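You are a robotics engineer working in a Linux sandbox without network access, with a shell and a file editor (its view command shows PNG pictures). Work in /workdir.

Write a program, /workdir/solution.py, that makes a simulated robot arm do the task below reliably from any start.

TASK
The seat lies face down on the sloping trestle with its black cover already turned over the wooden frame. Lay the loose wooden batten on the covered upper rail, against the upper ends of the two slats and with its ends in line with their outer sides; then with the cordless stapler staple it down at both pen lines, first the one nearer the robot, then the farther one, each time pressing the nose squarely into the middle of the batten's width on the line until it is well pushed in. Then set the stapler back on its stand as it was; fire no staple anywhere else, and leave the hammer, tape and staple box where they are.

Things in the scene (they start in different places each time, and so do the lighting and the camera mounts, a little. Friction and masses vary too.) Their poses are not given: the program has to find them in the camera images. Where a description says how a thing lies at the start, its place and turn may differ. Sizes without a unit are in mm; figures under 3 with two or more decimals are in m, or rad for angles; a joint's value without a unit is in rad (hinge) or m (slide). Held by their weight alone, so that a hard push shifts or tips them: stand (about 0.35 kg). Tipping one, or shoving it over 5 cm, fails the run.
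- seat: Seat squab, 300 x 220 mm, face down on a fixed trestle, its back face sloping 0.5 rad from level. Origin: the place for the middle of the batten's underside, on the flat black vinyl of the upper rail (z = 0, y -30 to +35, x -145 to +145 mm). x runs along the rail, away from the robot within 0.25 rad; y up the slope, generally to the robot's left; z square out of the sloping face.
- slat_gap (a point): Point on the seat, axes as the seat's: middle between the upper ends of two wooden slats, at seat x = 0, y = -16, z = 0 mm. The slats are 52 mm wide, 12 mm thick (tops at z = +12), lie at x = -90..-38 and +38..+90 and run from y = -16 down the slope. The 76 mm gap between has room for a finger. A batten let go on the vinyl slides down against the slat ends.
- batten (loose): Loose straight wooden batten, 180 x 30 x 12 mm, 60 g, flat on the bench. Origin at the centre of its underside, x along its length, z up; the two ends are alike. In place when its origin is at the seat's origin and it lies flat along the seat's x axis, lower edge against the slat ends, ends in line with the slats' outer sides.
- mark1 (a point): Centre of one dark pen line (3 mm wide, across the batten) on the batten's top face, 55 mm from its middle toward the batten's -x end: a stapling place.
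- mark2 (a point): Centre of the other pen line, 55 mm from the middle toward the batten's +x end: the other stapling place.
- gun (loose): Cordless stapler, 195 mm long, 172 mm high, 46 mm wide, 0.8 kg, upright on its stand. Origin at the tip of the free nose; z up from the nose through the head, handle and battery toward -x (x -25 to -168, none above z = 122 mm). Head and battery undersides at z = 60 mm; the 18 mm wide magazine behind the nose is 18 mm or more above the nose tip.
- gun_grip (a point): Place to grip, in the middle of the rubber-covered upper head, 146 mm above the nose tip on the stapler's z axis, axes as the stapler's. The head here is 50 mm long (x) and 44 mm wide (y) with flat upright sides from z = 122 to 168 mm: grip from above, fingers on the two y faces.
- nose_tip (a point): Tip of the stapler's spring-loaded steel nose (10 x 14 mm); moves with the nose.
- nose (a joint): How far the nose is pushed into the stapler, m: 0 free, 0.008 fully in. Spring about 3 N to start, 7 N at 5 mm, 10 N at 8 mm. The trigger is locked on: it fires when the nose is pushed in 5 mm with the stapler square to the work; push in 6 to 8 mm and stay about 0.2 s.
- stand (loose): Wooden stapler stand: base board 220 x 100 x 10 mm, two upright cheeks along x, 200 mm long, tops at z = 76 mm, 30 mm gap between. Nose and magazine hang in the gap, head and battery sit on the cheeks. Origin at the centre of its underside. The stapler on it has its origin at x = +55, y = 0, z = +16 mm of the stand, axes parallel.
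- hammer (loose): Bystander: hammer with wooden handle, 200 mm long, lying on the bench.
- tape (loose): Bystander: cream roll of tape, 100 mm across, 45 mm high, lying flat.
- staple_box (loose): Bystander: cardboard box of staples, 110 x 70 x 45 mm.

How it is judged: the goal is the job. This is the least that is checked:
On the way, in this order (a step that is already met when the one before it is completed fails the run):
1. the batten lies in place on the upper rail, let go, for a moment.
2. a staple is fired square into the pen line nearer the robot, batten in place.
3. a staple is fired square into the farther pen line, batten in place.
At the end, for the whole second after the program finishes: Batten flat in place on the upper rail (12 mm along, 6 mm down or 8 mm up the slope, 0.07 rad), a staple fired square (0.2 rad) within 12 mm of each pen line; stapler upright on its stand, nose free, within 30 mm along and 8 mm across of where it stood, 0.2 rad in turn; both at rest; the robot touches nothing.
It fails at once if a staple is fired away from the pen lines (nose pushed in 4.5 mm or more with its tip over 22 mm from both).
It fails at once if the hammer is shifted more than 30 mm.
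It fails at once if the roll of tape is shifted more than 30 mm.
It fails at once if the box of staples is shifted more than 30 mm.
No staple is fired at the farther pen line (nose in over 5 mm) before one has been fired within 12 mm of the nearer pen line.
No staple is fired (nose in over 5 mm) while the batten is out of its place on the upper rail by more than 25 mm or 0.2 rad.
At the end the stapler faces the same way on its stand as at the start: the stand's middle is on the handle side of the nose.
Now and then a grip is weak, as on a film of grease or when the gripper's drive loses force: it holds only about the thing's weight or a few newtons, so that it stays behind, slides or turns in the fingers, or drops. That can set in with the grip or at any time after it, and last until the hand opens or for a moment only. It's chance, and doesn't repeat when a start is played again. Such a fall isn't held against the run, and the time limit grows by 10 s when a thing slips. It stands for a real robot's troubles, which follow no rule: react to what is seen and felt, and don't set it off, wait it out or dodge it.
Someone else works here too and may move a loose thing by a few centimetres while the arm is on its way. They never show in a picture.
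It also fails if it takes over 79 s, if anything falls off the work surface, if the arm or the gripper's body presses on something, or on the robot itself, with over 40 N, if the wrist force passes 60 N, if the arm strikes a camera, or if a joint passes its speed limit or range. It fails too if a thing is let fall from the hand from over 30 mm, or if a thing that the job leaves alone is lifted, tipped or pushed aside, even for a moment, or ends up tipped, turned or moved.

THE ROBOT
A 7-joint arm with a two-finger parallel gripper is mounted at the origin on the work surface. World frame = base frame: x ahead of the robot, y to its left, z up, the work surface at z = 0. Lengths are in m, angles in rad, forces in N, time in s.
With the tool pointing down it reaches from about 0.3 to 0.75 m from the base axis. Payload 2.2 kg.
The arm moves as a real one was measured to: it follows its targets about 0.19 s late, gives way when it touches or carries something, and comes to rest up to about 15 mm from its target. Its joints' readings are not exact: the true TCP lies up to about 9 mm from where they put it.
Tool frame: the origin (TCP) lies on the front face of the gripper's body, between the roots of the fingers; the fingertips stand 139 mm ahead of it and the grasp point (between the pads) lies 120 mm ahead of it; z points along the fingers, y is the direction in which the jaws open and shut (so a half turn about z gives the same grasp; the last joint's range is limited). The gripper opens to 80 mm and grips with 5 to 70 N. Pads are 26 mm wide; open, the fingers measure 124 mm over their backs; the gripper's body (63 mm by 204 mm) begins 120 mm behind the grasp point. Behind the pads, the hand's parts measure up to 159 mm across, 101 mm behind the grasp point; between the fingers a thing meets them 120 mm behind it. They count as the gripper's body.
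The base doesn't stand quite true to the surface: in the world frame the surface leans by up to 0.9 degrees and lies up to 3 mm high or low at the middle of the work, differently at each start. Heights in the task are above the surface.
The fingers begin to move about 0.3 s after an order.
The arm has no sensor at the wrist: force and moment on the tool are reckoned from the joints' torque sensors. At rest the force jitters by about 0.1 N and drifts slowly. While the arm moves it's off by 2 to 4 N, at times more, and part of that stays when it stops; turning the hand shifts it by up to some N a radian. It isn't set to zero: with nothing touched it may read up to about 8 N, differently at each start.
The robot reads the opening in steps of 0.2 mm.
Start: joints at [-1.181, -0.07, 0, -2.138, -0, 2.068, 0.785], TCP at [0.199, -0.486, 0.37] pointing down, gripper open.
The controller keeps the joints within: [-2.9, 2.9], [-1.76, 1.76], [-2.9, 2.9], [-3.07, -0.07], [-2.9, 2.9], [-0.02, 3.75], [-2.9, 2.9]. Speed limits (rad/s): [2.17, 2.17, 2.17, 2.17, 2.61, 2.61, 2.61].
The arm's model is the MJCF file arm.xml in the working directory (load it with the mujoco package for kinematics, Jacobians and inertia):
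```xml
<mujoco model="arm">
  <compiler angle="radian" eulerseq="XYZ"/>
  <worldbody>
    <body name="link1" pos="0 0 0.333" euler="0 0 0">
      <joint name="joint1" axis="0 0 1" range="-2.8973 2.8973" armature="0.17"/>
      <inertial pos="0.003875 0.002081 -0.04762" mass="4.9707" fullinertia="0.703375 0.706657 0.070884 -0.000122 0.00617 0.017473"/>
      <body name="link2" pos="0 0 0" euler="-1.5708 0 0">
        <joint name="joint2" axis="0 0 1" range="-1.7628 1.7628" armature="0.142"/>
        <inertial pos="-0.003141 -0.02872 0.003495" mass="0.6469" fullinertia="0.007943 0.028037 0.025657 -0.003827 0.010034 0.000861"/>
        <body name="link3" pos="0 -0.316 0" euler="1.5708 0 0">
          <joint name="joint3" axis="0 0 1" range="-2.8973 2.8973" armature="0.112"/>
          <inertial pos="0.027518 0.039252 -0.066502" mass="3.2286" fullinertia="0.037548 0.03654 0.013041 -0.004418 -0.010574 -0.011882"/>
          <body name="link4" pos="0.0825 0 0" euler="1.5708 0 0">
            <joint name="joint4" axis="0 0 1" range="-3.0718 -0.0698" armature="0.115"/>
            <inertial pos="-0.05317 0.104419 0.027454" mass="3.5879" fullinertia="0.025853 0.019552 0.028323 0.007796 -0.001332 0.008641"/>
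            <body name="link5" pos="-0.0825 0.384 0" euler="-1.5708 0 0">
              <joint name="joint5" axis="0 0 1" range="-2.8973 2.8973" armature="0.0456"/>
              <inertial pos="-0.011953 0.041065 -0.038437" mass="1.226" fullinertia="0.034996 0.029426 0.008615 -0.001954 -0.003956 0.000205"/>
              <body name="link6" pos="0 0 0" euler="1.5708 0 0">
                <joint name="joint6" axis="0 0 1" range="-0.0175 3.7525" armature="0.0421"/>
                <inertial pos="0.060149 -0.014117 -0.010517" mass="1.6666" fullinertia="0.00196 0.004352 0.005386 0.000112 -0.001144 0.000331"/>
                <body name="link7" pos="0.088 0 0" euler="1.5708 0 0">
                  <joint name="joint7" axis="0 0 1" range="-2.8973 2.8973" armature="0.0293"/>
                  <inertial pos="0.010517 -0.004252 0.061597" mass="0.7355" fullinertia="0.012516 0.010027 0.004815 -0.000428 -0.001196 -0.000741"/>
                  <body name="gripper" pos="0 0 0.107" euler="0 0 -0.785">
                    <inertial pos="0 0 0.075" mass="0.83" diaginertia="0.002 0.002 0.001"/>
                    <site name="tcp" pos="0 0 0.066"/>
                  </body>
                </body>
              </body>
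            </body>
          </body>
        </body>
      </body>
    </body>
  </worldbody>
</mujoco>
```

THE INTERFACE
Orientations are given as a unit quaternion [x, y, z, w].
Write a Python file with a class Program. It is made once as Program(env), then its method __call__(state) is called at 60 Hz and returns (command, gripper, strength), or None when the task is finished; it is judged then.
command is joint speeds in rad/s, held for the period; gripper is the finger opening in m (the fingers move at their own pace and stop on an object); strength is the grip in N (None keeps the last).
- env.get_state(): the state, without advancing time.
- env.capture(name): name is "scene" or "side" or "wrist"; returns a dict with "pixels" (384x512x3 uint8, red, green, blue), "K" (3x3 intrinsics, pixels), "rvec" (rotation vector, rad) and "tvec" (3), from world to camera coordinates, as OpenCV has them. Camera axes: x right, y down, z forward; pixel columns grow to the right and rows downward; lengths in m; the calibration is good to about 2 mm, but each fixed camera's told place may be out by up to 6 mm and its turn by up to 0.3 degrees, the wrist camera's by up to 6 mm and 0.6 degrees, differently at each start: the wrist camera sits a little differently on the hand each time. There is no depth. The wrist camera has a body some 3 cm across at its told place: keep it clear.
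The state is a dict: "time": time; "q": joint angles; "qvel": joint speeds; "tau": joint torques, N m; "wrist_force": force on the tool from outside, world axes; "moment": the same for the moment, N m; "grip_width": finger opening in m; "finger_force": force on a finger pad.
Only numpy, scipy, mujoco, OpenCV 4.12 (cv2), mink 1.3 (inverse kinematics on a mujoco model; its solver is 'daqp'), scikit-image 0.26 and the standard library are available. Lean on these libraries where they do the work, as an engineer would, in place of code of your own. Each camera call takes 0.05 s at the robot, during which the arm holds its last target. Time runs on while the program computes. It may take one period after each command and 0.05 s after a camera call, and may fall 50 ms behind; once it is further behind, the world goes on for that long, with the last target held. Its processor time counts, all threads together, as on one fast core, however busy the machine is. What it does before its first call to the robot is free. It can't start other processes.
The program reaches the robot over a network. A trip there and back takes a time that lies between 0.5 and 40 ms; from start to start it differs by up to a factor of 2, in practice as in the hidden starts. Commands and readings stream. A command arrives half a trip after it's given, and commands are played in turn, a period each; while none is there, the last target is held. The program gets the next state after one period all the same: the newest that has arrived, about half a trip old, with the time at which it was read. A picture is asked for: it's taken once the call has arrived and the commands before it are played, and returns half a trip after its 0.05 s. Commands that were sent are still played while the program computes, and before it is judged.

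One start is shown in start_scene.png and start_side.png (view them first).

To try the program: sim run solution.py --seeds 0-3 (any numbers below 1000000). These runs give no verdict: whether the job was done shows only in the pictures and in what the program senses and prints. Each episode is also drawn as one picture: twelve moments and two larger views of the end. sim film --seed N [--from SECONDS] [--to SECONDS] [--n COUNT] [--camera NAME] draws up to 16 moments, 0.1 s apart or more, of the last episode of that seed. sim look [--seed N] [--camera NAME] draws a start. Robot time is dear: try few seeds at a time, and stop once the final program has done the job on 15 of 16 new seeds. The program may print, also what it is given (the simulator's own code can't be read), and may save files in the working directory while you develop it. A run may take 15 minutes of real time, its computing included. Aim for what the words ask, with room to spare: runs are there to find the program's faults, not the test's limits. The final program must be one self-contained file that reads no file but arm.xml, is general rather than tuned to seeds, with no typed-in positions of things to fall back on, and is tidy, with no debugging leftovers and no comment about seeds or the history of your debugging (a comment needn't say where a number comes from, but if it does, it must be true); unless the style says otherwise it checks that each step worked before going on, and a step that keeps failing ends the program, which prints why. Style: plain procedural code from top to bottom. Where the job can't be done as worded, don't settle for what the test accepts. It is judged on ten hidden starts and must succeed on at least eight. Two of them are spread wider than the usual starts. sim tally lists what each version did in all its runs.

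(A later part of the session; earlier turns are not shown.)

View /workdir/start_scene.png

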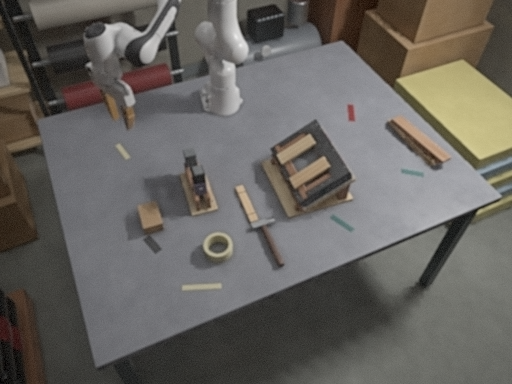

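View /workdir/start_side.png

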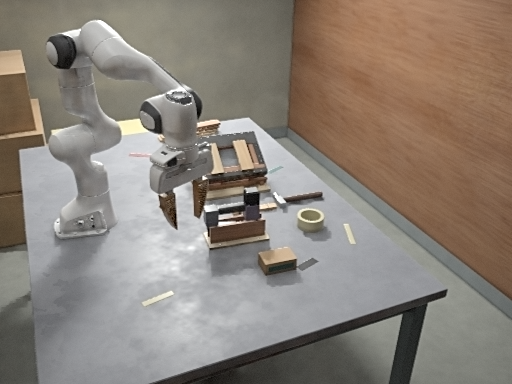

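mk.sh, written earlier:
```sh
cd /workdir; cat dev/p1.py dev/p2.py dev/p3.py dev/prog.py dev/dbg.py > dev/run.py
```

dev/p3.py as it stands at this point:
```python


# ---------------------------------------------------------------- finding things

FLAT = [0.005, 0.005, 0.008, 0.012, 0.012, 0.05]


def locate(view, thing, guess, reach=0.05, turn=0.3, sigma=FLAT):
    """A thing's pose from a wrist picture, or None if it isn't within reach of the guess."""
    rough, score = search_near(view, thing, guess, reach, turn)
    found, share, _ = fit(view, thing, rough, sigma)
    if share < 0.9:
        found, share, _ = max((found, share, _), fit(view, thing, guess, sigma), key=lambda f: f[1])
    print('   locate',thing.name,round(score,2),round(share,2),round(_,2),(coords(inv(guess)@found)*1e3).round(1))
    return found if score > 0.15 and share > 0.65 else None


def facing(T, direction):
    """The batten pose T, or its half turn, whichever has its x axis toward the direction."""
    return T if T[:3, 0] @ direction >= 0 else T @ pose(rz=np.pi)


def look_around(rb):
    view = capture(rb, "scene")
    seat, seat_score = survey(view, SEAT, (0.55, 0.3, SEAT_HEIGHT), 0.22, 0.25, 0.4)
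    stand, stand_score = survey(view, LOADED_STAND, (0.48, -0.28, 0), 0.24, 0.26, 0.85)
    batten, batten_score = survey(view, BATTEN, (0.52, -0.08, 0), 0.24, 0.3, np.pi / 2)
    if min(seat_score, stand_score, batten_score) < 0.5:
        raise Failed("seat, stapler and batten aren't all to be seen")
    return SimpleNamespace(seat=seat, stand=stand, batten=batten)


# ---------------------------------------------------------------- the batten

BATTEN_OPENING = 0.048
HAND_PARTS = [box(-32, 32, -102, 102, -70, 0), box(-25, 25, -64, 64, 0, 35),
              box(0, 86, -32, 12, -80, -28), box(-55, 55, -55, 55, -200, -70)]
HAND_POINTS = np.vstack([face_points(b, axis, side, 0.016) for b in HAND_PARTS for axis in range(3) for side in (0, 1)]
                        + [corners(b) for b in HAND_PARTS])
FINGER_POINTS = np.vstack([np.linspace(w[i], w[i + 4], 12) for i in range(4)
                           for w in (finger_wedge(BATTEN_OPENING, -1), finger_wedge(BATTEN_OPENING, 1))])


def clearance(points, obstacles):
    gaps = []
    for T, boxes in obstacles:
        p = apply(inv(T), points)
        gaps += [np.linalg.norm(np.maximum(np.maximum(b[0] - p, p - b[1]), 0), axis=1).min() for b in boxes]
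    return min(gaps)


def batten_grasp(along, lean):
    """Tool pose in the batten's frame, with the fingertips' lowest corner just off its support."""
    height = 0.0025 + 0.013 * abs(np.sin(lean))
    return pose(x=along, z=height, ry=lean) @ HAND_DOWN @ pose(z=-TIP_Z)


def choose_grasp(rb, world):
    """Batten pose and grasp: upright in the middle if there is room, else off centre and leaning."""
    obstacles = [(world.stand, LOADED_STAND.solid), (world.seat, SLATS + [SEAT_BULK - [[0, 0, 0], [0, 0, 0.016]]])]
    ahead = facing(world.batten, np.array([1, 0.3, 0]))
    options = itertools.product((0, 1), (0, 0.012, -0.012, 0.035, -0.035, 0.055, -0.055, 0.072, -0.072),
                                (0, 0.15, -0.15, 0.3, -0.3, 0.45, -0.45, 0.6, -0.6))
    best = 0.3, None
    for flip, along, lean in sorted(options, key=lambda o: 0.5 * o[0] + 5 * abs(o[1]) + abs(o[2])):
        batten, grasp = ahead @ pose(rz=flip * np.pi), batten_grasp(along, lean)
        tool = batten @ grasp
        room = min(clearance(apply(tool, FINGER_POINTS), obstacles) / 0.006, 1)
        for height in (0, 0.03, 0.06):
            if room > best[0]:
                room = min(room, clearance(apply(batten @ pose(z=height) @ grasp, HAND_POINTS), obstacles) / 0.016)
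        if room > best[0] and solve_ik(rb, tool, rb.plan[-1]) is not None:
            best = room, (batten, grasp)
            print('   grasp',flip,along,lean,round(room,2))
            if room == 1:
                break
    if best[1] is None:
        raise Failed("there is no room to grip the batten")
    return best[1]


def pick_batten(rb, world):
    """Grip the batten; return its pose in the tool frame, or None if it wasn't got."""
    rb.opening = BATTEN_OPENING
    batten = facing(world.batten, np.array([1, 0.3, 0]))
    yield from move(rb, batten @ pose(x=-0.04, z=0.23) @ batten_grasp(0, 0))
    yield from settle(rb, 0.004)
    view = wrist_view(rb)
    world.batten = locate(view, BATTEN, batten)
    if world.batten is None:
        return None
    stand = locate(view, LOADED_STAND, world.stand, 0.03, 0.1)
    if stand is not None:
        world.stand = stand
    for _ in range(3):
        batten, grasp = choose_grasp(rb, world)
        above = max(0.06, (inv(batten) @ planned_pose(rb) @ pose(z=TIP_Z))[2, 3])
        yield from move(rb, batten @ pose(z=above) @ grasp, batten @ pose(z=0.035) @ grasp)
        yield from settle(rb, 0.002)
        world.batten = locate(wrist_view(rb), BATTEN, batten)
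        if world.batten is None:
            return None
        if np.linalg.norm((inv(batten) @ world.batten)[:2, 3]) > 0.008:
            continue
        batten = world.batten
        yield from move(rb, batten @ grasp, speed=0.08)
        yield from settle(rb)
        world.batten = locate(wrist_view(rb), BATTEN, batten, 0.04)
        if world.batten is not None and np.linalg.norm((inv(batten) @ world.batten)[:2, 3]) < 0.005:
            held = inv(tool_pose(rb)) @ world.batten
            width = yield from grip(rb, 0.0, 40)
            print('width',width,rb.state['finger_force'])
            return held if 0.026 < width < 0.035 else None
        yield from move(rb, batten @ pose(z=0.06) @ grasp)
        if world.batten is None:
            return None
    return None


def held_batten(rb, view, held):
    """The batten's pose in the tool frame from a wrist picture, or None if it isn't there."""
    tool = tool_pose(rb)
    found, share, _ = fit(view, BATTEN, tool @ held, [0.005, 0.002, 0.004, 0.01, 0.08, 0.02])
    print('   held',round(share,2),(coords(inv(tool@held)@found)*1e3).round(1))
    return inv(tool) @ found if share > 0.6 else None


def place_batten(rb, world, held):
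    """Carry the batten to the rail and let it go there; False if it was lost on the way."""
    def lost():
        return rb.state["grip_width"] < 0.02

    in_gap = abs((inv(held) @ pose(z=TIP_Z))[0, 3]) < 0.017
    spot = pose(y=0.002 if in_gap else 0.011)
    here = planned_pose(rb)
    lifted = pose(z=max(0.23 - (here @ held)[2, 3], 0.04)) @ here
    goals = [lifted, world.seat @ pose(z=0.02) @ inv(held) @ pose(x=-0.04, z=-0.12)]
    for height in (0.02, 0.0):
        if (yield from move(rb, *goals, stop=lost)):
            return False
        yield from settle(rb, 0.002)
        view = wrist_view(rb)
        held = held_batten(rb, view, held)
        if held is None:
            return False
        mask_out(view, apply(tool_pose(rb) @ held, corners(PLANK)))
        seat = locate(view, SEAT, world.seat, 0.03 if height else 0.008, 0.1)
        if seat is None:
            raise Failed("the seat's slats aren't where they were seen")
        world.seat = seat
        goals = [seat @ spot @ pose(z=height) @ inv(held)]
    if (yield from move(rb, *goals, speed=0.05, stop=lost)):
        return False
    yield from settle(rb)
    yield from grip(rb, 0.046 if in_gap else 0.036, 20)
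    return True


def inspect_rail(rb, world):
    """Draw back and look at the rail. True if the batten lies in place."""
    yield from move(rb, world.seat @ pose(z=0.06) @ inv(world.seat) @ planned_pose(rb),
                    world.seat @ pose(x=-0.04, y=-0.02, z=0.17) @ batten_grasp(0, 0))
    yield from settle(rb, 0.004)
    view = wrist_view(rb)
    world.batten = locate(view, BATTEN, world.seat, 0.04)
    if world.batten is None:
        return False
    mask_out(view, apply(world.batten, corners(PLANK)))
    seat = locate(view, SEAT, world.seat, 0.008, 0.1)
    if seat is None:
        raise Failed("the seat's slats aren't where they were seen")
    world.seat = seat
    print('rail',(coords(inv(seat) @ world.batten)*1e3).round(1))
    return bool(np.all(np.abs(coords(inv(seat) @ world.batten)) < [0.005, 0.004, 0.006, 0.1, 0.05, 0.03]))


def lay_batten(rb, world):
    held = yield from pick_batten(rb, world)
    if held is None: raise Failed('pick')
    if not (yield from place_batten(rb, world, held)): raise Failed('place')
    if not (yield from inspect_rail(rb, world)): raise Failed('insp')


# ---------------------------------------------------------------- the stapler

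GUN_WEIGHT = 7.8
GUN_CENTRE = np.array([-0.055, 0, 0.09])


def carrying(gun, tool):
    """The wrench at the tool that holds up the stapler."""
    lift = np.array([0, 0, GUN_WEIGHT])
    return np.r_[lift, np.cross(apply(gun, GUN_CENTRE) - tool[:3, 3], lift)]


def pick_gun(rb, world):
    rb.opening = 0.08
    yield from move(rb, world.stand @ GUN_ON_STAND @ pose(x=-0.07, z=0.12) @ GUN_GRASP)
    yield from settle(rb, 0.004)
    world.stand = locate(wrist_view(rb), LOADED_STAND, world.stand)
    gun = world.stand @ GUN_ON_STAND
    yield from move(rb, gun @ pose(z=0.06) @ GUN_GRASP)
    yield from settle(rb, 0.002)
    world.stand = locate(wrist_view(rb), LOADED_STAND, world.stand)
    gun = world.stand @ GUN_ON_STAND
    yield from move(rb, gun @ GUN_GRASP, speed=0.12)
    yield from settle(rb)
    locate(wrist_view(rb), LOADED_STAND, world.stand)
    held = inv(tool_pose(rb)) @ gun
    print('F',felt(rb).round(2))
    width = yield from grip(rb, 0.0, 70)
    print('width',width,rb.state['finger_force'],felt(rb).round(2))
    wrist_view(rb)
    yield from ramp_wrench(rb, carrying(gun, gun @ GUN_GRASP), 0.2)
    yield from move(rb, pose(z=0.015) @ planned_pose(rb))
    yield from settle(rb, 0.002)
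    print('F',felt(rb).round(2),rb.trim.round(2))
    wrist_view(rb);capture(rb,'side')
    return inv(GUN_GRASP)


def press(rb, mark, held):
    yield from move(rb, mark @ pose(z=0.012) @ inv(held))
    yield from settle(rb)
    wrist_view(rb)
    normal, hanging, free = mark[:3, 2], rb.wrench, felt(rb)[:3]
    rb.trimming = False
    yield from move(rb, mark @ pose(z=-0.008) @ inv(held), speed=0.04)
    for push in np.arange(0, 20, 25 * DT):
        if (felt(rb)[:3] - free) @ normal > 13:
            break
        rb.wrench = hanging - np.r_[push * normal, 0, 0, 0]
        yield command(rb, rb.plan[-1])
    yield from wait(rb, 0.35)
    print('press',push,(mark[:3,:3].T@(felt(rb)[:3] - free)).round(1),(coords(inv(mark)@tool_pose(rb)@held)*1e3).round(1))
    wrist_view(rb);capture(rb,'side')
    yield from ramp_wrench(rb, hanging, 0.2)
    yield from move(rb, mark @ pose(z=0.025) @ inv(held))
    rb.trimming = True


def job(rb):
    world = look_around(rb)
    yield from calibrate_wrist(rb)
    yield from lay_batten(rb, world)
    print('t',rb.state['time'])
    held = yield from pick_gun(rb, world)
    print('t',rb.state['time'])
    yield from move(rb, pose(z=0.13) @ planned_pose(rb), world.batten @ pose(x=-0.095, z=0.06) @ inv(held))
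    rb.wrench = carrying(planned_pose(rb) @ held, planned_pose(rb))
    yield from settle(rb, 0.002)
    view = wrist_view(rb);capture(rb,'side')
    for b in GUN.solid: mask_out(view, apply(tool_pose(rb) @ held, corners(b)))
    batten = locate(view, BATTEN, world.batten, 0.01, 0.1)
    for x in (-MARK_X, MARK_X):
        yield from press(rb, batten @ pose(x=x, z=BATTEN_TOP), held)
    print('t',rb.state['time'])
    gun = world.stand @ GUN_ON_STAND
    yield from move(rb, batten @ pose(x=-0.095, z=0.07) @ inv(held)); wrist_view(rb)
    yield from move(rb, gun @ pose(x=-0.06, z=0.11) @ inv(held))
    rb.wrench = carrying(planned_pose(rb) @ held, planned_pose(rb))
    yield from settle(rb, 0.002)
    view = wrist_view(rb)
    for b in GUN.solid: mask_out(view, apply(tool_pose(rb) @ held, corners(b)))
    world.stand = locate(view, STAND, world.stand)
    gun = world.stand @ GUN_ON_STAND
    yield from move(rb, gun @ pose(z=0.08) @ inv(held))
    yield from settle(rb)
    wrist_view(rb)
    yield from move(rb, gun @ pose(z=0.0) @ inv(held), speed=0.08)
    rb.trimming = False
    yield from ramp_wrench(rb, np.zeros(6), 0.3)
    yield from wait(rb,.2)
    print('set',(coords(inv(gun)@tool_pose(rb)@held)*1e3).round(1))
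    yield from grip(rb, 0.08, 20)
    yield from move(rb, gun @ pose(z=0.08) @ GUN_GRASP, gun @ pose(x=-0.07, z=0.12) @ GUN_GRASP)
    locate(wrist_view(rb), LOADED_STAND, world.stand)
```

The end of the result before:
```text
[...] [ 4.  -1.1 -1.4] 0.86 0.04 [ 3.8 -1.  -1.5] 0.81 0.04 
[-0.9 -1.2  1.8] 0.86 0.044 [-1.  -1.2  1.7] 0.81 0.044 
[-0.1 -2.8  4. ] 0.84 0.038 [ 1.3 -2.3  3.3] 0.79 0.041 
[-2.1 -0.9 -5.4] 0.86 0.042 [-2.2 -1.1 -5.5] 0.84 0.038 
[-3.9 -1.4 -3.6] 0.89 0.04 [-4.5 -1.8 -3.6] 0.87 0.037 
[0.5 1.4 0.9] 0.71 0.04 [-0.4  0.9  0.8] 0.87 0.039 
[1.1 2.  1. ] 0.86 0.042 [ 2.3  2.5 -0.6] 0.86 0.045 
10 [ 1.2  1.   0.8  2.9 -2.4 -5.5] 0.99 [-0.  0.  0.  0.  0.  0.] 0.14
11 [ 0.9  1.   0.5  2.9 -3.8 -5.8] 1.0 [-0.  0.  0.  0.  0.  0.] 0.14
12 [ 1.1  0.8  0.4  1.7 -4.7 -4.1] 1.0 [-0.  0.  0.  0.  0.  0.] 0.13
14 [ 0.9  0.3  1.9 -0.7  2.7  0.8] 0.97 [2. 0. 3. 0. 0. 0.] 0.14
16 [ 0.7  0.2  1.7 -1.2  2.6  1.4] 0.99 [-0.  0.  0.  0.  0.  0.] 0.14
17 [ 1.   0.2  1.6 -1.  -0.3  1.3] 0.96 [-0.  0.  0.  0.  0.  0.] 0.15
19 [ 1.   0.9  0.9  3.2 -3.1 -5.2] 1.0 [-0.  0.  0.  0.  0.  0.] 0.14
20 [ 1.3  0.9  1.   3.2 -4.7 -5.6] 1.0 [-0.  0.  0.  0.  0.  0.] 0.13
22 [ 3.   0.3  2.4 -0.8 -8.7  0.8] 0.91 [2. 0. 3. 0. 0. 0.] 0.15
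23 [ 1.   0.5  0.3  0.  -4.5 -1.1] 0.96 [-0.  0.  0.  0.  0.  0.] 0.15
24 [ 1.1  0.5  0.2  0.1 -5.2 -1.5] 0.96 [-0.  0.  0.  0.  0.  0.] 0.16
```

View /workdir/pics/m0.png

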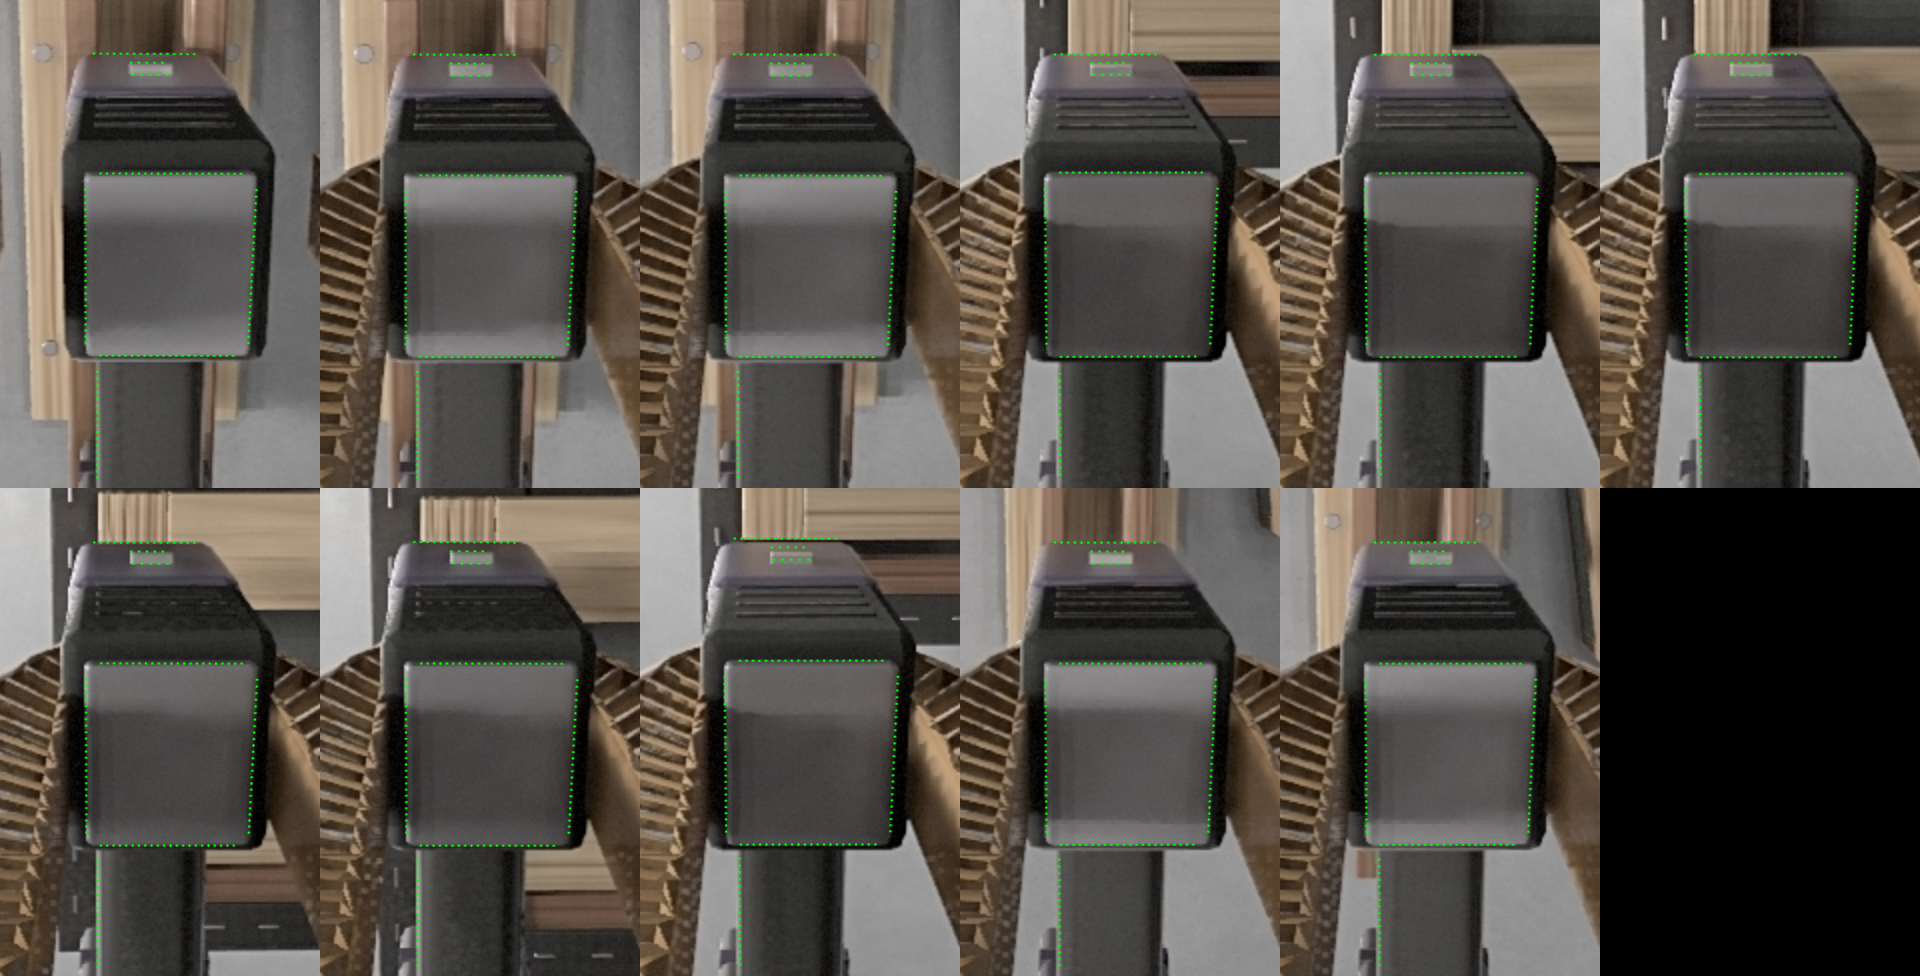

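```bash
cd /workdir; python - <<'E'
s=open('dev/p3.py').read()
s=s[:s.index("def lay_batten")]+'''def find_batten_again(rb, world):
    """Take the hand out of the way and look for the batten on the rail and on the bench."""
    rb.opening = BATTEN_OPENING
    here = planned_pose(rb)
    yield from move(rb, pose(z=max(0.42 - here[2, 3], 0.0)) @ here, pose(0.33, 0, 0.45) @ HAND_DOWN)
    view = capture(rb, "scene")
    bench, score = survey(view, BATTEN, (0.52, 0.05, 0), 0.28, 0.5, np.pi / 2)
    print('again',bench[:3,3],score)
    if score < 0.6:
        raise Failed("the batten is lost")
    world.batten = bench


def lay_batten(rb, world):
    for _ in range(4):
        held = yield from pick_batten(rb, world)
        if held is None:
            print("The batten wasn't gripped.")
            world.batten = None
        elif not (yield from place_batten(rb, world, held)):
            print("The batten slipped out of the fingers.")
            world.batten = None
        elif (yield from inspect_rail(rb, world)):
            return
        if world.batten is None:
            yield from find_batten_again(rb, world)
    raise Failed("the batten couldn't be laid in place")


# ---------------------------------------------------------------- the stapler

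GUN_WEIGHT = 8.2
GUN_CENTRE = np.array([-0.03, 0, 0.09])
HELD_SIGMA = [0.02, 0.0007, 0.01, 0.002, 0.15, 0.003]


def carrying(tool, held):
    """The wrench at the tool that holds up the stapler."""
    lift = np.array([0, 0, GUN_WEIGHT])
    return np.r_[lift, np.cross(apply(tool @ held, GUN_CENTRE) - tool[:3, 3], lift)]


def gun_dropped(rb):
    return rb.state["grip_width"] < 0.03


def look_past_gun(rb, world):
    """Update world.held, the stapler's pose in the tool frame; return the view with it masked out."""
    view, tool = capture(rb, "wrist"), tool_pose(rb)
    found, share, _ = fit(view, GUN, tool @ world.held, HELD_SIGMA, 0.003)
    if share < 0.85:
        guesses = [tool @ inv(GUN_GRASP) @ pose(z=0.146, ry=pitch) @ pose(z=-0.146) for pitch in np.arange(-1.1, 0.4, 0.05)]
        shifts = np.array(list(itertools.product(np.arange(-0.02, 0.021, 0.002), [0], np.arange(-0.045, 0.02, 0.003))))
        rough = slide_edges(view, outline_edges(GUN, np.array([0, 0.011, 0.3])), GUN.solid, guesses, shifts)
        found, share, _ = max((found, share, _), fit(view, GUN, rough, HELD_SIGMA, 0.003), key=lambda f: f[1])
    print('   gun',round(rb.state['time'],1),round(share,2),(coords(GUN_GRASP@inv(tool)@found)*1e3).round(1))
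    if share < 0.55:
        raise Failed("the stapler can't be made out in the hand")
    world.held = inv(tool) @ found
    for b in GUN.solid:
        mask_out(view, apply(found, corners(b)))
    for side in (-1, 1):
        mask_out(view, apply(tool, finger_wedge(rb.state["grip_width"], side)))
    return view


def held_well(world):
    """Whether the stapler still sits in the fingers about as it was gripped."""
    x, _, z, _, pitch, _ = coords(pose(z=-0.146) @ GUN_GRASP @ world.held @ pose(z=0.146))
    return abs(x) < 0.01 and abs(z) < 0.01 and abs(pitch) < 0.12


def locate_gun(rb, world):
    """Update the poses of the stand and of the stapler on it from a wrist picture."""
    view = wrist_view(rb)
    stand = locate(view, LOADED_STAND, world.stand)
    if stand is None:
        raise Failed("the stapler isn't on its stand")
    gun, share, _ = fit(view, GUN, stand @ GUN_ON_STAND, [0.01, 0.002, 0.002, 0.004, 0.004, 0.02])
    print('   on stand',round(share,2),(coords(inv(stand@GUN_ON_STAND)@gun)*1e3).round(1))
    if share < 0.6:
        raise Failed("the stapler doesn't sit properly on its stand")
    world.stand, world.gun = stand, gun


def pick_gun(rb, world):
    """Grip the stapler and lift it a little. True if it came along properly."""
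    rb.opening = 0.08
    yield from move(rb, world.stand @ GUN_ON_STAND @ pose(x=-0.06, z=0.12) @ GUN_GRASP)
    yield from settle(rb, 0.004)
    locate_gun(rb, world)
    for height in (0.06, 0.0, 0.0, 0.0):
        aim = world.gun
        yield from move(rb, aim @ pose(z=height) @ GUN_GRASP, speed=0.12)
        yield from settle(rb)
        locate_gun(rb, world)
        if height == 0 and np.linalg.norm((inv(aim) @ world.gun)[:3, 3]) < 0.003:
            break
    else:
        raise Failed("the stapler doesn't stay put")
    world.held = inv(tool_pose(rb)) @ world.gun
    width = yield from grip(rb, 0.0, 70)
    print('width',width,rb.state['finger_force'])
    if not 0.038 < width < 0.048:
        raise Failed("the fingers didn't close on the stapler's head")
    yield from ramp_wrench(rb, carrying(tool_pose(rb), world.held), 0.2)
    yield from move(rb, pose(z=0.02) @ planned_pose(rb), speed=0.05)
    yield from settle(rb, 0.002)
    look_past_gun(rb, world)
    return held_well(world)


def carry_gun(rb, world, *gun_poses, speed=0.35):
    """Take the stapler through the poses, then look: returns the view past it."""
    yield from move(rb, *(T @ inv(world.held) for T in gun_poses), speed=speed, stop=lambda: gun_dropped(rb))
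    rb.wrench = carrying(planned_pose(rb), world.held)
    yield from settle(rb, 0.0015)
    if gun_dropped(rb):
        raise Failed("the stapler fell out of the hand")
    return look_past_gun(rb, world)


def press_nose(rb, world, mark):
    """Push the nose home on a mark and draw back. True if it was felt to go all the way in."""
    normal, hanging, free = mark[:3, 2], rb.wrench, felt(rb)[:3]

    def force():
        return (felt(rb)[:3] - free) @ normal

    def depth():
        return -(inv(mark) @ tool_pose(rb) @ world.held)[2, 3]

    rb.pressing = -normal
    yield from move(rb, mark @ pose(z=-0.008) @ inv(world.held), speed=0.015)
    for push in np.arange(0, 20, 14 * DT):
        if force() > 13 or depth() > 0.018:
            break
        rb.wrench = hanging - np.r_[push * normal, 0, 0, 0]
        yield command(rb, rb.plan[-1])
    yield from wait(rb, 0.4)
    pushed, held = force(), world.held
    look_past_gun(rb, world)
    print('press',round(push,1),(mark[:3,:3].T@(felt(rb)[:3] - free)).round(1),(coords(inv(mark)@tool_pose(rb)@world.held)*1e3).round(1))
    home = pushed > 10 and depth() > 0.005
    yield from ramp_wrench(rb, hanging, 0.25)
    rb.pressing = None
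    yield from move(rb, mark @ pose(z=0.03) @ inv(held), speed=0.08)
    return home


def staple(rb, world, x):
    """Staple the batten at x. False if the stapler has to be gripped anew or the batten has moved."""
    for _ in range(2):
        gun = planned_pose(rb) @ world.held
        clear = [pose(z=0.15 - gun[2, 3]) @ gun] if gun[2, 3] < 0.12 else []
        view = yield from carry_gun(rb, world, *clear, world.batten @ pose(x=x - 0.045, z=0.05))
        if not held_well(world):
            return False
        batten = locate(view, BATTEN, world.batten, 0.008, 0.1, [0.004, 0.004, 0.001, 0.003, 0.003, 0.01])
        if batten is None or np.linalg.norm((inv(world.batten) @ batten)[:2, 3]) > 0.007:
            world.batten = None
            return False
        mark = batten @ pose(x=x, z=BATTEN_TOP)
        for _ in range(3):
            yield from carry_gun(rb, world, mark @ pose(z=0.008), speed=0.1)
            aim = coords(inv(mark) @ tool_pose(rb) @ world.held)
            if not held_well(world):
                return False
            if np.linalg.norm(aim[:2]) < 0.003 and np.linalg.norm(aim[3:5]) < 0.03:
                break
        else:
            return False
        if (yield from press_nose(rb, world, mark)):
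            return True
    return False


def set_gun_down(rb, world):
    """Lower the stapler, which hangs over its stand, until the stand carries it, and let go."""
    seated = world.stand @ GUN_ON_STAND
    yield from move(rb, seated @ pose(z=0.008) @ inv(world.held), speed=0.08)
    rb.pressing = -seated[:3, 2]
    yield from move(rb, seated @ inv(world.held), speed=0.03)
    yield from ramp_wrench(rb, np.r_[0, 0, -1.0, 0, 0, 0], 0.4)
    yield from wait(rb, 0.2)
    print('set',(coords(inv(seated)@tool_pose(rb)@world.held)*1e3).round(1))
    yield from grip(rb, 0.08, 20)
    rb.wrench, rb.pressing = np.zeros(6), None
    yield from move(rb, seated @ pose(z=0.08) @ GUN_GRASP, seated @ pose(x=-0.06, z=0.12) @ GUN_GRASP)
    yield from settle(rb, 0.004)
    locate_gun(rb, world)


def return_gun(rb, world):
    gun = planned_pose(rb) @ world.held
    view = yield from carry_gun(rb, world, gun @ pose(z=0.04), world.stand @ GUN_ON_STAND @ pose(x=-0.06, z=0.12))
    for _ in range(3):
        stand = locate(view, STAND, world.stand)
        if stand is None:
            raise Failed("the stand isn't to be seen")
        world.stand = stand
        aim = coords(inv(stand @ GUN_ON_STAND) @ tool_pose(rb) @ world.held)
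        if abs(aim[0]) < 0.006 and abs(aim[1]) < 0.002 and abs(aim[5]) < 0.02:
            break
        view = yield from carry_gun(rb, world, stand @ GUN_ON_STAND @ pose(z=0.08))
    yield from set_gun_down(rb, world)


# ---------------------------------------------------------------- the job

def job(rb):
    world = look_around(rb)
    yield from calibrate_wrist(rb)
    yield from lay_batten(rb, world)
    marks = [-MARK_X, MARK_X]
    for _ in range(4):
        if (yield from pick_gun(rb, world)):
            while marks and (yield from staple(rb, world, marks[0])):
                marks.pop(0)
            yield from return_gun(rb, world)
        else:
            world.held = inv(GUN_GRASP)
            yield from set_gun_down(rb, world)
        if not marks:
            print("Done: the batten is stapled at both lines and the stapler is on its stand.")
            return
        if world.batten is None:
            raise Failed('batten moved')
    raise Failed("the batten couldn't be stapled")
'''
open('dev/p3.py','w').write(s)
E
sh dev/mk.sh; sim run dev/run.py --seeds 4-7
```

```text
seed 4: ran (40.03 s, 0.69 s of it while the program computed)
  peaks (forces smoothed over 0.04 s; joint_speed as a share of its limit): {'wrist_N': 12.65, 'joint_speed': 0.55}
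  printed:
       locate batten 1.0 1.0 1.0 [  5.4 -12.    6.3  -1.6   0.   -1. ]
       locate stapler's stand 0.17 1.0 0.0 [ 12.2 -11.8   3.    0.4  -0.1   3.5]
       grasp 0 0 0 1
       locate batten 0.96 1.0 1.0 [ 0.3  0.6  1.2 -0.4 -4.4  1.9]
       locate batten 0.89 1.0 1.0 [-0.   0.1  0.   0.7  7.9 -0.9]
    width 0.027216 39.9979542195797
       held 0.89 [ 0.1  1.4 -0.9  0.2 18.2 -3.1]
       locate seat 0.48 0.8 0.0 [ 9.2 -0.7  2.2 -2.8 -9.5 -3.6]
       held 0.95 [ 0.1 -0.3  0.   0.8 -0.   1.2]
       locate seat 0.23 0.91 0.0 [-0.1  0.  -0.2 -8.2  0.4 -1.1]
       locate batten 0.77 0.82 1.0 [-0.2 -0.8  0.6 -0.2  0.5  2.1]
       locate seat 0.6 0.77 0.0 [0.  0.3 0.1 3.  0.9 0. ]
    rail [-0.3 -1.1  0.5 -3.1 -0.4  2.1]
       locate stapler's stand 0.94 1.0 0.0 [ 2.1  5.7  3.8 -6.7  6.5 -3.6]
       on stand 1.0 [ 0.   0.   0.8 -0.   0.   1.6]
       locate stapler's stand 0.91 0.92 0.0 [-0.5  0.  -0.2 -0.1 -0.5  0.1]
       on stand 0.95 [ 0.5  0.   0.6 -0.1 -1.5 -8.1]
       locate stapler's stand 0.79 1.0 0.0 [ 0.1  0.1  0.   1.8 -1.6 -0.6]
       on stand 1.0 [ 0.8  0.3  0.8  0.2 -2.9 -5.4]
    width 0.041796 69.9969975252003
       gun 17.1 1.0 [ 0.2  1.  -0.9  2.9 -4.4  1.7]
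       gun 19.8 0.94 [  2.3   0.9  -0.1   2.7 -14.5   2.9]
       locate batten 0.61 0.86 1.0 [ 0.3  0.4  0.1 -0.   0.  -1.2]
       gun 20.7 0.97 [ 0.4  0.8 -0.6  2.5 -4.4  3.8]
       gun 23.6 0.97 [ 0.8  0.8 -0.6  2.2 -7.4  4.7]
    press 16.3 [ 1.8  0.2 15.2] [  1.   -0.6 -10.7  -0.8  -3.7   0.7]
       gun 25.7 0.96 [ 0.6  0.8 -0.5  2.4 -5.3  3.9]
       locate batten 0.34 0.8 1.0 [ 0.2  0.5 -0.  -0.   0.   0.3]
       gun 26.6 0.97 [ 0.3  1.1 -0.4  3.4 -2.8  0.5]
       gun 29.6 0.98 [ 0.5  1.2 -0.5  4.3 -5.1 -1.3]
    press 17.0 [ 1.9  2.  14.4] [ 0.6  0.3 -9.9  0.8 -2.8 -2.2]
       gun 33.0 0.99 [ 0.2  1.1 -1.   4.  -4.   0.3]
       locate stand 0.64 1.0 0.0 [ 0.6 -0.2  0.4 -0.2  0.  -0.1]
       gun 34.0 1.0 [ 0.3  1.1 -1.   3.8 -4.8  1.6]
       locate stand 0.42 1.0 0.0 [-0.3  0.1 -0.3  0.2 -0.  -2. ]
    set [-0.5  0.2  0.1  0.2  0.9 -0.3]
       locate stapler's stand 0.95 1.0 0.0 [ 0.1 -0.1  0.4  0.3  0.9  2.1]
       on stand 0.97 [  0.    0.3   0.8   1.2   0.  -13. ]
    Done: the batten is stapled at both lines and the stapler is on its stand.
    dev/d/r_1799229083242.pkl
seed 5: ran (40.79 s, 0.7 s of it while the program computed)
  peaks (forces smoothed over 0.04 s; joint_speed as a share of its limit): {'wrist_N': 12.04, 'joint_speed': 0.59}
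  printed:
       locate batten 1.0 1.0 1.0 [ 7.2 -1.   1.8 -0.  -3.  -0.8]
       locate stapler's stand 0.47 1.0 0.0 [-0.9  4.5 -2.3  0.3  0.4 23.5]
       grasp 0 0 0 1
       locate batten 0.96 1.0 1.0 [ -0.1  -0.1   0.5   0.  -12.9   1.7]
       locate batten 0.9 1.0 1.0 [-0.1 -0.1  0.1  0.3  4.7 -0.4]
    width 0.027216 39.998641312122345
       held 0.9 [ 0.4  1.3  0.1  1.2  5.1 -2.9]
       locate seat 0.48 0.99 0.0 [  5.4   1.8   2.7   3.5 -28.7 -22.6]
       held 0.93 [-0.1 -0.  -0.1  1.2  0.5  2.1]
       locate seat 0.28 0.97 0.0 [-0.9  2.   1.  -3.  -3.9  5.7]
       locate batten 0.81 0.82 1.0 [ 0.6 -2.8  1.  -0.1 -2.6  1.1]
       locate seat 0.6 0.99 0.0 [ 0.3 -1.4  0.7  7.7 -7.2 -1.7]
    rail [ 0.3 -1.4  0.4 -7.7  4.7  2.8]
       locate stapler's stand 0.97 1.0 0.0 [ 0.7  2.4  1.4 11.9 -1.2 -3.1]
       on stand 1.0 [ 0.   0.2  1.   0.7  0.  -2.1]
       locate stapler's stand 0.9 1.0 0.0 [-0.2  0.1 -0.3  0.9 -0.5  1.9]
       on stand 0.97 [ 0.4  0.1  1.   0.5 -0.2 -0.5]
       locate stapler's stand 0.83 1.0 0.0 [-0.1 -0.2  0.7 -0.1  0.7  0.1]
       on stand 1.0 [ 0.3  0.   0.6  0.  -0.3  0.1]
    width 0.041796 69.99444737228885
       gun 18.4 1.0 [-0.2  0.4 -0.3  1.4 -0.3  1.2]
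       gun 21.1 0.96 [-0.1  0.4  0.2  1.8  1.5  0.6]
       locate batten 0.62 0.84 1.0 [ 0.1  0.4  0.2 -0.  -0.  13.1]
       gun 22.1 0.93 [0.1 0.5 0.4 2.1 0.6 0.6]
       gun 25.0 0.96 [0.1 0.5 0.5 2.4 0.6 0.5]
    press 15.9 [-0.4 -0.3 14.6] [ 0.4  0.3 -8.5 -0.4 -0.7  1.1]
       gun 27.0 0.96 [0.  0.6 0.4 2.4 0.6 0.9]
       locate batten 0.35 0.83 1.0 [ 0.1  0.5  0.1 -0.  -0.1  1.8]
       gun 27.9 0.97 [-0.1  0.4  0.2  2.1  1.5  2.3]
       gun 30.7 0.97 [-0.1  0.4  0.3  1.9  1.3  2.8]
    press 13.5 [ 1.5  1.2 14.5] [ 0.4 -0.5 -7.6 -0.7 -0.3  1. ]
       gun 34.2 1.0 [-0.   0.5 -0.2  2.2 -0.5  2. ]
       locate stand 0.63 1.0 0.0 [ 0.6  0.2 -1.7 -0.  -0.3 -0.3]
       gun 35.0 1.0 [-0.2  0.6 -0.3  2.4 -0.2  1.5]
       locate stand 0.41 1.0 0.0 [-0.3  0.   0.5  0.2 -0.1 -0.9]
    set [ 0.4 -0.3  1.6 -1.  -0.8 -0.6]
       locate stapler's stand 0.97 1.0 0.0 [-0.   0.   0.2  2.   1.5  0.8]
       on stand 1.0 [ 0.   0.1  1.1  0.4  0.  -3.3]
    Done: the batten is stapled at both lines and the stapler is on its stand.
    dev/d/r_1799229084187.pkl
seed 6: ran (6.96 s, 0.63 s of it while the program computed)
  peaks (forces smoothed over 0.04 s; joint_speed as a share of its limit): {'wrist_N': 3.74, 'joint_speed': 0.59}
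  printed:
       locate batten 1.0 1.0 1.0 [-2.  -0.5  5.7  0.2  1.7 16.8]
       locate stapler's stand 0.73 0.97 0.0 [ -0.9  -4.4   5.2  -7.2   9.7 -14.4]
       grasp 0 0.072 0 0.64
       grasp 0 0.055 0.15 0.93
       grasp 0 0.035 0.3 1
       locate batten 0.95 1.0 1.0 [0.2 0.5 0.4 0.  7.  0.4]
       locate batten 0.88 1.0 1.0 [-0.4  0.1 -0.3  0.3  7.5 -2.3]
    width 0.026973 39.99644860625267
    Stopped at 5.7 s: the arm can't reach [0.665 0.268 0.305]
    dev/d/r_1799229053317.pkl
seed 7: ran (38.77 s, 3.63 s of it while the program computed)
  peaks (forces smoothed over 0.04 s; joint_speed as a share of its limit): {'wrist_N': 4.73, 'joint_speed': 0.57}
  printed:
       locate batten 1.0 1.0 1.0 [-10.2  -8.5   3.7  -3.5  -0.7   1.6]
       locate stapler's stand 0.35 0.9 0.0 [ 10.9 -10.7   2.   -0.1   0.3 -23.2]
       grasp 0 0 0 1
       locate batten 0.96 1.0 1.0 [  1.2   0.9   1.3  -1.3 -11.2   1.8]
       locate batten 0.88 1.0 1.0 [ 0.2  0.2  0.3 -1.5  3.9  0.1]
    width 0.027216 12.369939386844635
    The batten slipped out of the fingers.
    again [ 0.56219488 -0.14636923  0.        ] 0.98126924
       locate batten 1.0 1.0 1.0 [-10.6  -7.5   4.   -3.6  -1.4   7. ]
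       locate stapler's stand 0.37 0.9 0.0 [ 0.1  0.3  0.5 -0.2  0.4 -0.1]
       grasp 0 0 0 1
       locate batten 0.97 1.0 1.0 [  1.2   0.9   1.2  -1.3 -11.1   2.2]
       locate batten 0.89 1.0 1.0 [ 0.1  0.2  0.2 -1.8  5.4 -0.4]
    width 0.0243 39.998926520347595
    The batten wasn't gripped.
    again [ 0.56436923 -0.14780512  0.        ] 0.98521817
       locate batten 1.0 1.0 1.0 [-9.  -8.6  3.7 -3.4 -1.   4.4]
       locate stapler's stand 0.37 0.91 0.0 [ 0.1  0.1 -0.1 -0.2  1.1 -1.2]
       grasp 0 0 0 1
       locate batten 0.96 1.0 1.0 [ 1.2  0.9  1.5 -1.1 -9.8  1.8]
       locate batten 0.89 0.99 1.0 [ 0.1  0.2  0.2 -1.8  5.5 -0.7]
    width 0.0243 39.99876648187637
    The batten wasn't gripped.
    again [ 0.56871795 -0.14491283  0.        ] 0.9782503
       locate batten 1.0 1.0 1.0 [-10.4  -7.8   3.8  -3.3  -1.    3.2]
       locate stapler's stand 0.37 0.92 0.0 [ 0.  -0.1 -0.2 -0.3  0.4 -0.1]
       grasp 0 0 0 1
       locate batten 0.96 1.0 1.0 [  1.1   0.9   1.5  -1.5 -10.8   1.5]
       locate batten 0.88 0.99 1.0 [ 0.1  0.2  0.4 -1.8  2.8  0.4]
    width 0.0243 39.999112486839294
    The batten wasn't gripped.
    again [ 0.57528205 -0.13908717  0.        ] 0.9868517
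    Stopped at 36.6 s: the batten couldn't be laid in place
    dev/d/r_1799229082398.pkl
seed 4 drawn, picture: /workdir/pics/film_17_4.png
seed 5 drawn, picture: /workdir/pics/film_17_5.png
seed 6 drawn, picture: /workdir/pics/film_17_6.png
seed 7 drawn, picture: /workdir/pics/film_17_7.png
4 run
```

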